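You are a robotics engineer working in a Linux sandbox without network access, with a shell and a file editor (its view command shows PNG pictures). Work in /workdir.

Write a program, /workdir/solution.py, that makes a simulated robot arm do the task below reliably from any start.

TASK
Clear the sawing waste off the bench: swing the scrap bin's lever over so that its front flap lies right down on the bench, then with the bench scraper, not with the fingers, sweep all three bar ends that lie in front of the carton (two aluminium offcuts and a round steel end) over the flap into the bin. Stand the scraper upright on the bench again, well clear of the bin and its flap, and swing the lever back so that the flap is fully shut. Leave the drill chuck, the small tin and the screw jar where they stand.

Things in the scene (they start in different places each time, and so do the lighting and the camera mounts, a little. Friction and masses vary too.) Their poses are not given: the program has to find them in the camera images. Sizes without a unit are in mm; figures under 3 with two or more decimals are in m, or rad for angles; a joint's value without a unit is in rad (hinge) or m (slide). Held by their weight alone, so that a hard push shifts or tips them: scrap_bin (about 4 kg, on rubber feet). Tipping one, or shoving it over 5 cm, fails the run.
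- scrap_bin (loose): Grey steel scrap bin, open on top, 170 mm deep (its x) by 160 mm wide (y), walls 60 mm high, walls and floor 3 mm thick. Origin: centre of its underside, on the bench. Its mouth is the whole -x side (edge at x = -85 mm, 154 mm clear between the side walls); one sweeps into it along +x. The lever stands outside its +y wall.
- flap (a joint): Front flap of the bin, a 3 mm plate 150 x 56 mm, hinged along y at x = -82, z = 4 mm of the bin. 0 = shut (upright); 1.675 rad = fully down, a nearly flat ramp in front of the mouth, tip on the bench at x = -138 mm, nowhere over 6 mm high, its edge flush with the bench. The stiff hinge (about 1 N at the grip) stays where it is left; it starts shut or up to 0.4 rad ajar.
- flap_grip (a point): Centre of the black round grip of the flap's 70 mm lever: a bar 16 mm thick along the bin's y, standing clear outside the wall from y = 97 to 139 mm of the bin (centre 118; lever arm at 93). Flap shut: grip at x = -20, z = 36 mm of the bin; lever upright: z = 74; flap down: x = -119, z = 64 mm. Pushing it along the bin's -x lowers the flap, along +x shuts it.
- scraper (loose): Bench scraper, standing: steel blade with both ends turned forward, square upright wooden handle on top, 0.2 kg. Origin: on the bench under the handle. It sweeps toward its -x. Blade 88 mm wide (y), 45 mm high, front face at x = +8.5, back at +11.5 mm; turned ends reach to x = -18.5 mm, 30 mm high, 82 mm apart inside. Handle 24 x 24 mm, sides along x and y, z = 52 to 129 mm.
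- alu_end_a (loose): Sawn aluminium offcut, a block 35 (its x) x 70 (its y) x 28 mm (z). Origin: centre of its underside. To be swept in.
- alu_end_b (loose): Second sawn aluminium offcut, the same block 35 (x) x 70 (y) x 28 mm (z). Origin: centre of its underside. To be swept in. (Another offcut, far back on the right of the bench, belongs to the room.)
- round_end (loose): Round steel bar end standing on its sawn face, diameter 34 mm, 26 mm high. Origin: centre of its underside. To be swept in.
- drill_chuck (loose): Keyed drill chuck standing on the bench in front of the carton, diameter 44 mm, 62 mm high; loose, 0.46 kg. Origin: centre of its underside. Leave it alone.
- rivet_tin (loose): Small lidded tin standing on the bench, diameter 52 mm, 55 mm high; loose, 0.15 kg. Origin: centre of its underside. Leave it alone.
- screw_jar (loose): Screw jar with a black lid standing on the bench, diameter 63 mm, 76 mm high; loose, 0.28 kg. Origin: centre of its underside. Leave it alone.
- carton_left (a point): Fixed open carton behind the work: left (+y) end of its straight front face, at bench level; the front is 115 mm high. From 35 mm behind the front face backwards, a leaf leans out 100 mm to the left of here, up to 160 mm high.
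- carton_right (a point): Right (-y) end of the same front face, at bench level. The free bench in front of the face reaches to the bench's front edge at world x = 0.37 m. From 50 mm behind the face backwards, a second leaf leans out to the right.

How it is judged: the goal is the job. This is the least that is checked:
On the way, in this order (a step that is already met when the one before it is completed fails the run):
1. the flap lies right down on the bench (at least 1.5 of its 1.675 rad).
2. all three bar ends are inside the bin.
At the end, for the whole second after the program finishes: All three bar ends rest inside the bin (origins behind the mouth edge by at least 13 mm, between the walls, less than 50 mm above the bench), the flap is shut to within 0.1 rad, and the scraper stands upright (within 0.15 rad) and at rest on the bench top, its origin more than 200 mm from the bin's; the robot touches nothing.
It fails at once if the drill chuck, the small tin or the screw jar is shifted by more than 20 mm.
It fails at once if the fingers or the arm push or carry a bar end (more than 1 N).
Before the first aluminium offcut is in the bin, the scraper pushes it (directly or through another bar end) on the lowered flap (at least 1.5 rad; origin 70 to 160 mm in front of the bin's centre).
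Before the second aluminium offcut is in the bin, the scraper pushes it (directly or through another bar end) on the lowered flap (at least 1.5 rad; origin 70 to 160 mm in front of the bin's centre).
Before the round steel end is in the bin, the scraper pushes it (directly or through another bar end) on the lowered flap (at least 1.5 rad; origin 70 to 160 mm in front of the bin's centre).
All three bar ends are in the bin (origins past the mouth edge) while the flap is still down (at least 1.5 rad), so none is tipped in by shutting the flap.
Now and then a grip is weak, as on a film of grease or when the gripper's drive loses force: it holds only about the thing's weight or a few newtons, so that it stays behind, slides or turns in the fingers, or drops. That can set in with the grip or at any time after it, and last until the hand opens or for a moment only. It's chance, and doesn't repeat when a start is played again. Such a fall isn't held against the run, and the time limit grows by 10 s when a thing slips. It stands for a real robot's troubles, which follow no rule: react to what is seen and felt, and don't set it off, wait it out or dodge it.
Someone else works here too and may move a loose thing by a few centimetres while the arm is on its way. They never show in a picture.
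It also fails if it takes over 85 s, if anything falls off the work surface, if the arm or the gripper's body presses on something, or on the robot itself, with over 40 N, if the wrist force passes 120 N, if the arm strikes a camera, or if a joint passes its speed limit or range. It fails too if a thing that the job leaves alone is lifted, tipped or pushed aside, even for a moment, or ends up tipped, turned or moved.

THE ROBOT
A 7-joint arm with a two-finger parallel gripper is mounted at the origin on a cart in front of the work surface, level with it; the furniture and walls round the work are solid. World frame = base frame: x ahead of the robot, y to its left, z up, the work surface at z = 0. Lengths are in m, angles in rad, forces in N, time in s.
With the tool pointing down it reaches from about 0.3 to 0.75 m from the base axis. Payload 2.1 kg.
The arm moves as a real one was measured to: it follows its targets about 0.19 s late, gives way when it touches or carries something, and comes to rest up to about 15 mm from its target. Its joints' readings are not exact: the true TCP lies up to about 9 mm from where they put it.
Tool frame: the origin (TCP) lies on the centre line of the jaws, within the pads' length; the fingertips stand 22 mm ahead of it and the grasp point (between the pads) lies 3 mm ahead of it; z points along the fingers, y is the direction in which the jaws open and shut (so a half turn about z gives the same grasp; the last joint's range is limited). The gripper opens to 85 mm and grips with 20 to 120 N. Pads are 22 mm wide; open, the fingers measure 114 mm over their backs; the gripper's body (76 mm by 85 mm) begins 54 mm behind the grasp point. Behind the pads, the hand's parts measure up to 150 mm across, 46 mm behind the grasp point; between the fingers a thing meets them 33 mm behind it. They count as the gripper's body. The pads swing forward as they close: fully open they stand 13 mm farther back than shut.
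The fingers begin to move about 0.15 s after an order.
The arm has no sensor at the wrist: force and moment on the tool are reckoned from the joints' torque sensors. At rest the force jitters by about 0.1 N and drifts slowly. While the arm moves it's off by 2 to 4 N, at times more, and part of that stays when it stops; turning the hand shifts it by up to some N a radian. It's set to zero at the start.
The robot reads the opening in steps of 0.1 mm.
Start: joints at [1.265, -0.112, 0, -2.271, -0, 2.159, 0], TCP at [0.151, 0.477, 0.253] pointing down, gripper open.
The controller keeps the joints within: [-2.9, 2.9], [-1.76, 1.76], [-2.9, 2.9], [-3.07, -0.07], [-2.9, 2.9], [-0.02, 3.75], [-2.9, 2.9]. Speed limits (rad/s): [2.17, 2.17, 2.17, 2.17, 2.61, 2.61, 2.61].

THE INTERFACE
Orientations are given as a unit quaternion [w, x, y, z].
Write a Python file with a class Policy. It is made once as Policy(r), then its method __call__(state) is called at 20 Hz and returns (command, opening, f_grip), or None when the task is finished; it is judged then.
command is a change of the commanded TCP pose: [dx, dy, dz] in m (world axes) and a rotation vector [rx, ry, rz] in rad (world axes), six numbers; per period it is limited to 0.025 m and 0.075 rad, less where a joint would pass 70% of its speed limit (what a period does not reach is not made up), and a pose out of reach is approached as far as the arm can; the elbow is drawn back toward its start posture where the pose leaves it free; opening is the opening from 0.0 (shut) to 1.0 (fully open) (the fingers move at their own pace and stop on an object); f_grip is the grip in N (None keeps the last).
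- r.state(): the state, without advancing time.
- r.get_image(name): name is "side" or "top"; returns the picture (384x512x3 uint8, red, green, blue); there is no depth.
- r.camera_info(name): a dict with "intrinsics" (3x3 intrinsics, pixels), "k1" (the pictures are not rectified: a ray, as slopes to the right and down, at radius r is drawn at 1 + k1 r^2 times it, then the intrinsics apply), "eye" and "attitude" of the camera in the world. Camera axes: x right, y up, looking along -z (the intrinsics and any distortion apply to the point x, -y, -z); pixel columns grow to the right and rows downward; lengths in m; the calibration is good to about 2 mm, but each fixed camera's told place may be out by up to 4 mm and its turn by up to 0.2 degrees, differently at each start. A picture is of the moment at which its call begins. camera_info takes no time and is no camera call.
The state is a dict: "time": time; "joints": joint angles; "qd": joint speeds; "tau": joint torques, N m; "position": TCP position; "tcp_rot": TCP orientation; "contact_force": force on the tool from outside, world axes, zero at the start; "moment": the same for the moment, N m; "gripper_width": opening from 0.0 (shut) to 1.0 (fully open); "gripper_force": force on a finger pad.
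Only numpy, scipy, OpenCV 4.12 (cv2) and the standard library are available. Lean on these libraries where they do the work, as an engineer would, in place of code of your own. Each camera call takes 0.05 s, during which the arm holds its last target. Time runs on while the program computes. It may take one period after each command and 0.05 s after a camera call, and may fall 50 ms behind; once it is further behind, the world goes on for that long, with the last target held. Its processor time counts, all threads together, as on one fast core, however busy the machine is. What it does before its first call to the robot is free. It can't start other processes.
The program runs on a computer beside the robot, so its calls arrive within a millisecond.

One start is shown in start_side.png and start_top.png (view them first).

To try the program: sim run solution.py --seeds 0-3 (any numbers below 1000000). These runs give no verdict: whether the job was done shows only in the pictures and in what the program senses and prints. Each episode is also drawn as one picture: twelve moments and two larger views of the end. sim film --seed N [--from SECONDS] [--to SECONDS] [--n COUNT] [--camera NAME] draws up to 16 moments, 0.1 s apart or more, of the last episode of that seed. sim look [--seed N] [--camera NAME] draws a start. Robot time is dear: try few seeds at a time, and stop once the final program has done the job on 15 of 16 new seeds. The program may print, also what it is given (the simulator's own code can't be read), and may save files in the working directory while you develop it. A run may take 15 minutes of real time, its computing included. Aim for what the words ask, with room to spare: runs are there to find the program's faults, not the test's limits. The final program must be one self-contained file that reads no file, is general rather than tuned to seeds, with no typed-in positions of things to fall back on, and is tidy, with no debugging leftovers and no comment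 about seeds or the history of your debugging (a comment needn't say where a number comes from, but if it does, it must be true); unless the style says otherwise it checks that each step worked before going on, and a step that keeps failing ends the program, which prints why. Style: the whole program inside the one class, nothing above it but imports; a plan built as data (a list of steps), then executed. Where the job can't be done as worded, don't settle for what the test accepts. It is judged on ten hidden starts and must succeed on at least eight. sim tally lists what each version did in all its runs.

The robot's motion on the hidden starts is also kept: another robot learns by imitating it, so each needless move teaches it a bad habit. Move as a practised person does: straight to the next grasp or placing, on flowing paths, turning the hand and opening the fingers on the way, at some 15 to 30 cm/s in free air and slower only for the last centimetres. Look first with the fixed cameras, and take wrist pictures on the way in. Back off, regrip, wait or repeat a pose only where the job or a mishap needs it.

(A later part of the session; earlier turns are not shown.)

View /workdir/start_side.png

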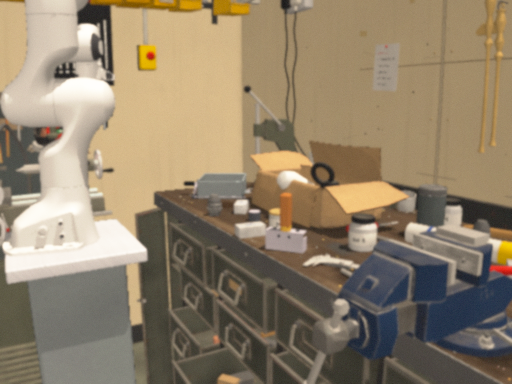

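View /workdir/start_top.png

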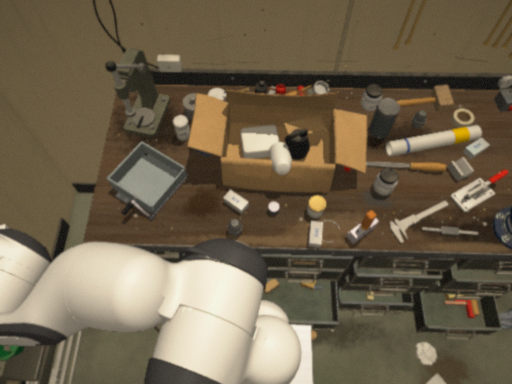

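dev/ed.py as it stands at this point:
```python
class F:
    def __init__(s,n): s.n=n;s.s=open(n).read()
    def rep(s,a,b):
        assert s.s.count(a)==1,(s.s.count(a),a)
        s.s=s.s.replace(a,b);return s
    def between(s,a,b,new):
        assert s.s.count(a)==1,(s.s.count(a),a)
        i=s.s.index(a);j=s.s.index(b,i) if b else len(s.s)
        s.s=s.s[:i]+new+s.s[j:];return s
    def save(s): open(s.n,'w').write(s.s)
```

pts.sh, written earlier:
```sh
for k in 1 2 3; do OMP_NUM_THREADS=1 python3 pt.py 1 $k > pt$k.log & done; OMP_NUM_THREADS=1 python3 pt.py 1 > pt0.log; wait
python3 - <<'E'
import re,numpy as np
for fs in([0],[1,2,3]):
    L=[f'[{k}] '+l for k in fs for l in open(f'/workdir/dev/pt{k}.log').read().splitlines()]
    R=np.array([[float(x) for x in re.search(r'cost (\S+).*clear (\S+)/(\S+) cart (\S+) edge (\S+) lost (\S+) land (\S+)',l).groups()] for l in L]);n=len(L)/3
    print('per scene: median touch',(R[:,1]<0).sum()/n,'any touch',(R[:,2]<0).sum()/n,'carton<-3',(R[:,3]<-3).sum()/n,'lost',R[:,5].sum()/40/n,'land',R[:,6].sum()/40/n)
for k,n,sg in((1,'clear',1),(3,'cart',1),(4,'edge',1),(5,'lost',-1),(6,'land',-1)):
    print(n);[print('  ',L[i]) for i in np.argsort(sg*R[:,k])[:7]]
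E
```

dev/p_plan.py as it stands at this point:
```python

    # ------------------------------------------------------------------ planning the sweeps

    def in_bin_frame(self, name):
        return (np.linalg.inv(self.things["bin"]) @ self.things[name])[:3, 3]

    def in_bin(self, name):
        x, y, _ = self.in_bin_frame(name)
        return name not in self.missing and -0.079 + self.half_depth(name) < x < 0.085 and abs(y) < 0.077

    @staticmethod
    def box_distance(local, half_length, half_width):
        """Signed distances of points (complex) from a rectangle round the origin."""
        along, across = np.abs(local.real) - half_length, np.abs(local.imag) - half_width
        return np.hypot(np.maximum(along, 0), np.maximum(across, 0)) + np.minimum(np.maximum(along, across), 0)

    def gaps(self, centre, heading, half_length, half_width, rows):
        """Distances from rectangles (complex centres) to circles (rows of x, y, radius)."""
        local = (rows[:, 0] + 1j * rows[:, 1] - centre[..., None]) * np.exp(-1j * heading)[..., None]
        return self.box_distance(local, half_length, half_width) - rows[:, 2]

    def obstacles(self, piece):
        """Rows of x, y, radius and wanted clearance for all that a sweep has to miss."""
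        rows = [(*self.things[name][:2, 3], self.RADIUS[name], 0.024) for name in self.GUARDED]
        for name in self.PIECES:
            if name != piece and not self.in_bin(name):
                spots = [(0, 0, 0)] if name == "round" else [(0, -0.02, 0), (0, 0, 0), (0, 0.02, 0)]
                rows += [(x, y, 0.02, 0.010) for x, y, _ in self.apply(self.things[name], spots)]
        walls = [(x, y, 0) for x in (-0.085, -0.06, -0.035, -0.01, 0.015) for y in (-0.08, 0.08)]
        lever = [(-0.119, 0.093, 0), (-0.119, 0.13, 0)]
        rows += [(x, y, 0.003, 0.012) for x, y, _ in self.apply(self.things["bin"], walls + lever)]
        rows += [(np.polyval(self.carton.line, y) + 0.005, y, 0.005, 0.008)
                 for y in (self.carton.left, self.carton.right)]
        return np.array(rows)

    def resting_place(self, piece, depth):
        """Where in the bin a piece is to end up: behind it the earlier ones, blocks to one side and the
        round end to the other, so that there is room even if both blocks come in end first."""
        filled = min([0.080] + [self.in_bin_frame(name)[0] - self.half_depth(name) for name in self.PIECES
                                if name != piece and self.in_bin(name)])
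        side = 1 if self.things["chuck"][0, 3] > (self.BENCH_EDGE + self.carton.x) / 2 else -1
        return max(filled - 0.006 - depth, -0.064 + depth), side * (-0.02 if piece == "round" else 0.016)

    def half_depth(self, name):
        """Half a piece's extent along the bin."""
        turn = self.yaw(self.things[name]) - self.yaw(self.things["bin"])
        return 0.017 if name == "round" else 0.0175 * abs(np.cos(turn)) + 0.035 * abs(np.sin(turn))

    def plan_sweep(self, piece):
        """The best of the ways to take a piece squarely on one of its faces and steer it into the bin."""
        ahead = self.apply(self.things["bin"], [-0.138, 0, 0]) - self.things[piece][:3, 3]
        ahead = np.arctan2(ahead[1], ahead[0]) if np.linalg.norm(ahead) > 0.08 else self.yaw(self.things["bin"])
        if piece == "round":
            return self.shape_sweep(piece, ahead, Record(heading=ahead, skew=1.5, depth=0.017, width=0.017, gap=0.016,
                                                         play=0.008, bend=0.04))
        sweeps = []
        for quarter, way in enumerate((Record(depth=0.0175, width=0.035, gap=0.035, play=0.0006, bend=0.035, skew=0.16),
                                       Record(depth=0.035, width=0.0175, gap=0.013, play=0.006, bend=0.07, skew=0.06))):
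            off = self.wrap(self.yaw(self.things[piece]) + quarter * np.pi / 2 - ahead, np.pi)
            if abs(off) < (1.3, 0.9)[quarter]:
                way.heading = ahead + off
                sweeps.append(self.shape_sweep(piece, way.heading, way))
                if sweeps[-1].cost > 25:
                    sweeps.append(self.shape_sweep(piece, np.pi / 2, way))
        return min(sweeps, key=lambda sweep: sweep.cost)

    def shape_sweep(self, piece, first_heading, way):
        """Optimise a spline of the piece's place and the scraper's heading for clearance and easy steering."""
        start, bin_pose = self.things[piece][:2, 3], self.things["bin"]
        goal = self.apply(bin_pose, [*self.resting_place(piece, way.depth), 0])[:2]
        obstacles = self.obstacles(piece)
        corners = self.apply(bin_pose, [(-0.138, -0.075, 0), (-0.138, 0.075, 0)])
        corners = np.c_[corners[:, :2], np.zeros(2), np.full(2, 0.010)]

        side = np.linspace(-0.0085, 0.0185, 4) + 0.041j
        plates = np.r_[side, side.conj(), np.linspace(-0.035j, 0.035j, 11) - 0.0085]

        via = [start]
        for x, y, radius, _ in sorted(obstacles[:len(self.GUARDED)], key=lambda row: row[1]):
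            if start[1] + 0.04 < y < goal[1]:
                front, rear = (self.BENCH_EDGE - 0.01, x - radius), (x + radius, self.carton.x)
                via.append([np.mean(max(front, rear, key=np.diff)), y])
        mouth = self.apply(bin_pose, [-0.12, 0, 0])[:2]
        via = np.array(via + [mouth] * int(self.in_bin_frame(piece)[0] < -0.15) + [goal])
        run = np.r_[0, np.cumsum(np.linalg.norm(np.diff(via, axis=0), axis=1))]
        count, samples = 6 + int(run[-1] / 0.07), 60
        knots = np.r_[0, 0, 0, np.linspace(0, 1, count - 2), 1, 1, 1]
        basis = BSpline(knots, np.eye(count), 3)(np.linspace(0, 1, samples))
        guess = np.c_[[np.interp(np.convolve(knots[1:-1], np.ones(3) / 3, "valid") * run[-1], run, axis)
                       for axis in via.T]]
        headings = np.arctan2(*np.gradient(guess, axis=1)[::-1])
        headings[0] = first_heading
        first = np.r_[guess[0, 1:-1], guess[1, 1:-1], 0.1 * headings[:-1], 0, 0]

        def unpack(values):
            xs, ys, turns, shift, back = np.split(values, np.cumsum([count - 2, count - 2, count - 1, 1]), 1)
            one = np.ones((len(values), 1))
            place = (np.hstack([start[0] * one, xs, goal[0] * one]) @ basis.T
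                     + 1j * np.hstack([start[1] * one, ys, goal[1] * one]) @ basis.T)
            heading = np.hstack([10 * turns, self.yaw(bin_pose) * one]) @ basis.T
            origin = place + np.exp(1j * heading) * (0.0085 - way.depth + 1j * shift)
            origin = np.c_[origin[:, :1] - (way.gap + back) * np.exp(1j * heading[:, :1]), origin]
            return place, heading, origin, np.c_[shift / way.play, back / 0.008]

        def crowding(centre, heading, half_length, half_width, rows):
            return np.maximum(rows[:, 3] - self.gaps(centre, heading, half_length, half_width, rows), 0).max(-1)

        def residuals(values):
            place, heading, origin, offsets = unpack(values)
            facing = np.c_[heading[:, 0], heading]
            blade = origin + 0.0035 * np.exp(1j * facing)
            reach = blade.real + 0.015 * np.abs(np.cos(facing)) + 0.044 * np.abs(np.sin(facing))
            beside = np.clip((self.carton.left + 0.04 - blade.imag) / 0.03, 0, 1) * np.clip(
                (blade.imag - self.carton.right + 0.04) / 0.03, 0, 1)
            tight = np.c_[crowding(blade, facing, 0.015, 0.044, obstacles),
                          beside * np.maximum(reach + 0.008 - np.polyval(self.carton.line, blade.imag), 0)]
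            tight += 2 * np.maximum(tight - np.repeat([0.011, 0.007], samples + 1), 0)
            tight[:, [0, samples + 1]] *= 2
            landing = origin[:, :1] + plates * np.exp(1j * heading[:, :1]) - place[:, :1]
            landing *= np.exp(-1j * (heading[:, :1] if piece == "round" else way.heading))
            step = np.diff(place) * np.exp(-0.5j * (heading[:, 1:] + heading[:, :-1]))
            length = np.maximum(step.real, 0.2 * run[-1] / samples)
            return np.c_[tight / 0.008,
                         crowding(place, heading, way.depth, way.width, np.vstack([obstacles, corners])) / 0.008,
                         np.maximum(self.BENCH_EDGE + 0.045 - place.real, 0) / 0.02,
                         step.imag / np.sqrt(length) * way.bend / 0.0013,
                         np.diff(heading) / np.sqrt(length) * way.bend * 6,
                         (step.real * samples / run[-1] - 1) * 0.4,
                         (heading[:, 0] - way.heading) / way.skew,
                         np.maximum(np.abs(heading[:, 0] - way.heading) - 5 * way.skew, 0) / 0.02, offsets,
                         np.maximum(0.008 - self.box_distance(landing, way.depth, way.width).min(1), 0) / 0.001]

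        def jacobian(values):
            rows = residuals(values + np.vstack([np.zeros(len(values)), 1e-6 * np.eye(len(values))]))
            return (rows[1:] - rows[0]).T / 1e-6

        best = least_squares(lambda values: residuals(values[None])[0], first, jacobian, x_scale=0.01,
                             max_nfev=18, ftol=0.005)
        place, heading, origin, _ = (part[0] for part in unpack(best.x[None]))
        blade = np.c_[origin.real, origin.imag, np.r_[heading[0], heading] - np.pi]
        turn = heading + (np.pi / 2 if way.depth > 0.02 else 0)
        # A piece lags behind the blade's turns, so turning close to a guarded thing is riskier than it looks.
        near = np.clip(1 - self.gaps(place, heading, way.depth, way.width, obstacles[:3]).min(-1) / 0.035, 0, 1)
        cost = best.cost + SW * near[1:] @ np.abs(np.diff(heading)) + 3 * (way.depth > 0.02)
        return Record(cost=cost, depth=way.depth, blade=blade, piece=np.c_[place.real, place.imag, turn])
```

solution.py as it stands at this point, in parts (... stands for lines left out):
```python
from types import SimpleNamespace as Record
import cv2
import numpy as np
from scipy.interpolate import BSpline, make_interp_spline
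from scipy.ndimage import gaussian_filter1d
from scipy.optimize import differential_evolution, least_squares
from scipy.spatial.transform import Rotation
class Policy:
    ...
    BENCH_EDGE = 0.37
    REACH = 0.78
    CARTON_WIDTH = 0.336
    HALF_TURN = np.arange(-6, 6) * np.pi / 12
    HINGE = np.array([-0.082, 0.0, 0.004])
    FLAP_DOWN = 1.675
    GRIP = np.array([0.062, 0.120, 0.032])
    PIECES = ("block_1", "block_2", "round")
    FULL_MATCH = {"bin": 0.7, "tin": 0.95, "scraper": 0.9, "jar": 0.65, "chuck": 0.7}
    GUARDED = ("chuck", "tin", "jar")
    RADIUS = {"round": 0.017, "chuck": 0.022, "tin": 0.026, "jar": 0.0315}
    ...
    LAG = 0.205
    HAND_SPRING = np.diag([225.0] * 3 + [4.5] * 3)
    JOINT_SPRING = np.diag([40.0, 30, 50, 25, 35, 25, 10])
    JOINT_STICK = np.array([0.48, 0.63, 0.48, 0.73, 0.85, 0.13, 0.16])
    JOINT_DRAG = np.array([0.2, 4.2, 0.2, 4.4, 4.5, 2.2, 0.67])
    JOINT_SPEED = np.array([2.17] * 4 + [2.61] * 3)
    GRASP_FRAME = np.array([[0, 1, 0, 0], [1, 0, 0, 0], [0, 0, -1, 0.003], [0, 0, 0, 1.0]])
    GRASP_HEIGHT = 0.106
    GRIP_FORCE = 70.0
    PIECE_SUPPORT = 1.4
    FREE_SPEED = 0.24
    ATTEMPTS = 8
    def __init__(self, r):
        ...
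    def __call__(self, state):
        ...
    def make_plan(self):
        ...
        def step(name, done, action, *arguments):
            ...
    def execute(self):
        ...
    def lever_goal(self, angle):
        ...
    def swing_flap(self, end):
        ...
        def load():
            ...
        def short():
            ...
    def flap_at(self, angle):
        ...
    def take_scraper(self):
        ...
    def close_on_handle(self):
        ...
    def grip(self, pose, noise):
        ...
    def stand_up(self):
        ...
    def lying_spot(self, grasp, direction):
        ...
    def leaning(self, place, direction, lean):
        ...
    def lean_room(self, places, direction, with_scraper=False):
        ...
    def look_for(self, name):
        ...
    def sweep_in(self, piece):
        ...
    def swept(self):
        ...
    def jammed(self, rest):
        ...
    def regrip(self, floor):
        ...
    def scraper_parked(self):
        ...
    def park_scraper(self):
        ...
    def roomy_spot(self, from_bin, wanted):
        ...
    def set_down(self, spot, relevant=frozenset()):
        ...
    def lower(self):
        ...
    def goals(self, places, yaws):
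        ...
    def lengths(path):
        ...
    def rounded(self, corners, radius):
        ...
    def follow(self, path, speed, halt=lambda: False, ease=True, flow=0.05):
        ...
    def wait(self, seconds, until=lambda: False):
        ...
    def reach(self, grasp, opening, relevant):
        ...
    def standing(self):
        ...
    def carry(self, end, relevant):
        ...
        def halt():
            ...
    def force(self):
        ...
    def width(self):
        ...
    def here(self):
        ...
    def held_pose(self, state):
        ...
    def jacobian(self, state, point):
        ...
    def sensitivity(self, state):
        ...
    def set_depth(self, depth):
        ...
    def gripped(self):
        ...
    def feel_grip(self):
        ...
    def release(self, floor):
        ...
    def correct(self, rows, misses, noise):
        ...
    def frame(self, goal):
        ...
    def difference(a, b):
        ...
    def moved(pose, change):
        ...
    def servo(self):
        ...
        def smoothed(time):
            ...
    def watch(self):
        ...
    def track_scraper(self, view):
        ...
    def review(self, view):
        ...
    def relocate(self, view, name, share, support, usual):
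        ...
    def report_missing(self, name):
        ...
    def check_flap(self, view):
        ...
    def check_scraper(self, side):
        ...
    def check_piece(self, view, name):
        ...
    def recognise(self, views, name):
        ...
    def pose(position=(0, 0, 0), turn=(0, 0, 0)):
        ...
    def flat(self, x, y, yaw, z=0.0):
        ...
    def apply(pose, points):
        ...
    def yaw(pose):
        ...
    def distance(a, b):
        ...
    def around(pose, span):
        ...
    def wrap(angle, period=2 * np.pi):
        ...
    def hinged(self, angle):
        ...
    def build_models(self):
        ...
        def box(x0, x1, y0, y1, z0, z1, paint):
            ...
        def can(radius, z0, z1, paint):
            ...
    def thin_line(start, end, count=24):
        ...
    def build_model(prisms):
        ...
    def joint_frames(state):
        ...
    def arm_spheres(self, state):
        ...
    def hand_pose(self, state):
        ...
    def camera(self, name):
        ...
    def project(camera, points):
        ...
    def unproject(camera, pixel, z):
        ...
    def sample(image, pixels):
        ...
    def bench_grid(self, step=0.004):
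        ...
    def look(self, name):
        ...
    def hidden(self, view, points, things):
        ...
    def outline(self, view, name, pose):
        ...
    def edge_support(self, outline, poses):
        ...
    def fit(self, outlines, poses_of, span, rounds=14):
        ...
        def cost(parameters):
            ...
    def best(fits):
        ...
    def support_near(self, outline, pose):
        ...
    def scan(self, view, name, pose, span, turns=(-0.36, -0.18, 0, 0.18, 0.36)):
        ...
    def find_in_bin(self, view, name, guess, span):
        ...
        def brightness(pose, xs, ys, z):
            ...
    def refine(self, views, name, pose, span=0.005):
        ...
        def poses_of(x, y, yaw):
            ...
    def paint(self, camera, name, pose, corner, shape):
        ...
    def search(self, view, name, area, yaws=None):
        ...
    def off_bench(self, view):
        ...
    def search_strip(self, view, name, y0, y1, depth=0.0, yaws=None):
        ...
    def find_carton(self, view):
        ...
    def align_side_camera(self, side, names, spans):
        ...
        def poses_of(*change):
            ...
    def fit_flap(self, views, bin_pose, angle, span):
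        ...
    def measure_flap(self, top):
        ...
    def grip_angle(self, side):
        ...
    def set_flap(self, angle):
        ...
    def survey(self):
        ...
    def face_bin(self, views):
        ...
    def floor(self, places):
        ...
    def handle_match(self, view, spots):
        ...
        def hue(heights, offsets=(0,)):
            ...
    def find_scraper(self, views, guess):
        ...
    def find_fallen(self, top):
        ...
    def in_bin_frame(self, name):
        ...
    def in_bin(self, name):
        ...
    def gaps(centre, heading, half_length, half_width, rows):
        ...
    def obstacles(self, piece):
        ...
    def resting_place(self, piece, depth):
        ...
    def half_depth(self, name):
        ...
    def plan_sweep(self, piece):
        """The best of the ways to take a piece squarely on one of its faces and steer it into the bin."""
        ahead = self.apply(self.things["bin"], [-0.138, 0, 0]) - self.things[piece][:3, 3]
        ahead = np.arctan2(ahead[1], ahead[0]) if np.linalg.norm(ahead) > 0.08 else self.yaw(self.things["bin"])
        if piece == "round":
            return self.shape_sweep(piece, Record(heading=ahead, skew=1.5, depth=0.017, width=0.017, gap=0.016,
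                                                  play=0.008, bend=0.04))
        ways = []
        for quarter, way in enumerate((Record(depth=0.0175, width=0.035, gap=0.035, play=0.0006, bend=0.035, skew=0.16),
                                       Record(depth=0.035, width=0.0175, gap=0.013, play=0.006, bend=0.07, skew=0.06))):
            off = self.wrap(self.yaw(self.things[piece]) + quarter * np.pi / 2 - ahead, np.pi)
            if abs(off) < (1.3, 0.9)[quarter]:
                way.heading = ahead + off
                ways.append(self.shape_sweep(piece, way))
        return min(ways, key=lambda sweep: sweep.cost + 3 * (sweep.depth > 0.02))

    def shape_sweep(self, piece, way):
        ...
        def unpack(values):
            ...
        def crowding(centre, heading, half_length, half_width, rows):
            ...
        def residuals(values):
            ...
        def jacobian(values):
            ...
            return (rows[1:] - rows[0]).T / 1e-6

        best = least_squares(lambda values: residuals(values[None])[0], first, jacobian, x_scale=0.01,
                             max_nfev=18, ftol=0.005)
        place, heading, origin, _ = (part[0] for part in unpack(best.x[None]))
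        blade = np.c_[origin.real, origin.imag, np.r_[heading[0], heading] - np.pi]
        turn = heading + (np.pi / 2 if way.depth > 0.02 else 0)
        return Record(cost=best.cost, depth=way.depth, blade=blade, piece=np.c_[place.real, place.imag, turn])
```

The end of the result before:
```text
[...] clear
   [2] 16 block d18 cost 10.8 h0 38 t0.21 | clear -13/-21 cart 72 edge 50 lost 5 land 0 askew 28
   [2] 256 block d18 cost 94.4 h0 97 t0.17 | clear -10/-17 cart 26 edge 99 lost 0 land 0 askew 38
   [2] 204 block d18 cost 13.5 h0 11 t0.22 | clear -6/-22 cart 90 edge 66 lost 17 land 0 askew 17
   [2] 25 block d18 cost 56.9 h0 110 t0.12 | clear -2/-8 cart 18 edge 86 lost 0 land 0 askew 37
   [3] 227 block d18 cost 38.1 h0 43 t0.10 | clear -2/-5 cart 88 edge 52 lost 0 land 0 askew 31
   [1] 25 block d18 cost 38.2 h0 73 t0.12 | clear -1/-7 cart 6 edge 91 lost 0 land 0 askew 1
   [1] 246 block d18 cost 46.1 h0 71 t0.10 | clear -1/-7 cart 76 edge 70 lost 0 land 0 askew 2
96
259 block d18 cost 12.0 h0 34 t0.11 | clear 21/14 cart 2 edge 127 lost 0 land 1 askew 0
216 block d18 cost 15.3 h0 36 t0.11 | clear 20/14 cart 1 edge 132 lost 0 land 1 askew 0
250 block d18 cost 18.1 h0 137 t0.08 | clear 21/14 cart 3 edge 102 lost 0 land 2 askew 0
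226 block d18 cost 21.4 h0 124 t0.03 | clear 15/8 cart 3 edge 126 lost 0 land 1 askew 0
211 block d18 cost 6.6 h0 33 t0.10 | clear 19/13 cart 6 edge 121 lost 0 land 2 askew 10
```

```bash
cd /workdir/dev && python3 - <<'E'
from ed import F
F('p_plan.py').between("        # A piece lags","        return Record(cost=cost","").rep("return Record(cost=cost, depth","return Record(cost=best.cost, depth").rep("key=lambda sweep: sweep.cost)","key=lambda sweep: sweep.cost + 3 * (sweep.depth > 0.02))").rep('''            step = np.diff(place)''','''            overrun = crowding(place + SW * np.exp(1j * heading), heading, way.depth, way.width, guarded)
            step = np.diff(place)''').rep("/ 0.02, offsets,","/ 0.02, offsets,\n                         overrun / 0.003,").rep('''        side = np.linspace(-0.0085''','''        guarded = obstacles[:len(self.GUARDED)] * [1, 1, 1, 0.4]
        side = np.linspace(-0.0085''').rep("sorted(obstacles[:len(self.GUARDED)], key","sorted(guarded, key").save()
E
for SW in 0.015 0.028; do echo SW $SW; sed -i '/^SW=/d' pt.py; sed -i "1i SW=$SW" pt.py; bash pts.sh > pts.out; head -10 pts.out; grep -c d35 pt0.log; done
```

```text
SW 0.015
per scene: median touch 0.0 any touch 0.010416666666666666 carton<-3 0.0 lost 0.0 land 0.0026041666666666665
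per scene: median touch 0.020833333333333332 any touch 0.1076388888888889 carton<-3 0.0 lost 0.0019097222222222224 land 0.003211805555555556
clear
   [2] 16 block d18 cost 12.0 h0 31 t0.25 | clear -19/-22 cart 76 edge 51 lost 22 land 0 askew 34
   [2] 256 block d18 cost 86.7 h0 97 t0.12 | clear -10/-17 cart 26 edge 100 lost 0 land 0 askew 38
   [2] 25 block d18 cost 46.1 h0 110 t0.11 | clear -2/-8 cart 18 edge 86 lost 0 land 0 askew 37
   [1] 25 block d18 cost 37.3 h0 102 t0.10 | clear -2/-6 cart 8 edge 81 lost 0 land 0 askew 40
   [1] 246 block d18 cost 37.6 h0 70 t0.10 | clear -1/-7 cart 76 edge 68 lost 0 land 0 askew 2
   [3] 249 block d18 cost 31.0 h0 98 t0.11 | clear -1/-7 cart 22 edge 109 lost 0 land 0 askew 3
   [3] 26 block d18 cost 18.9 h0 20 t0.04 | clear -0/-11 cart 80 edge 62 lost 0 land 0 askew 16
76
SW 0.028
per scene: median touch 0.0 any touch 0.020833333333333332 carton<-3 0.0 lost 0.0 land 0.0028645833333333336
per scene: median touch 0.017361111111111112 any touch 0.09722222222222222 carton<-3 0.0 lost 0.0 land 0.0036458333333333334
clear
   [2] 256 block d18 cost 80.8 h0 97 t0.10 | clear -10/-17 cart 26 edge 100 lost 0 land 0 askew 37
   [2] 25 block d18 cost 45.9 h0 110 t0.13 | clear -2/-8 cart 18 edge 86 lost 0 land 0 askew 37
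   [3] 249 block d18 cost 30.1 h0 100 t0.12 | clear -1/-7 cart 20 edge 108 lost 0 land 0 askew 3
   [1] 246 block d18 cost 36.6 h0 71 t0.10 | clear -1/-7 cart 76 edge 67 lost 0 land 0 askew 2
   [1] 25 block d18 cost 34.5 h0 75 t0.09 | clear -1/-7 cart 6 edge 93 lost 0 land 0 askew 2
   [2] 253 block d18 cost 27.1 h0 92 t0.07 | clear 1/-5 cart 7 edge 117 lost 0 land 0 askew 0
   [1] 222 block d18 cost 35.2 h0 57 t0.13 | clear 1/-1 cart 82 edge 46 lost 0 land 0 askew 30
77
```

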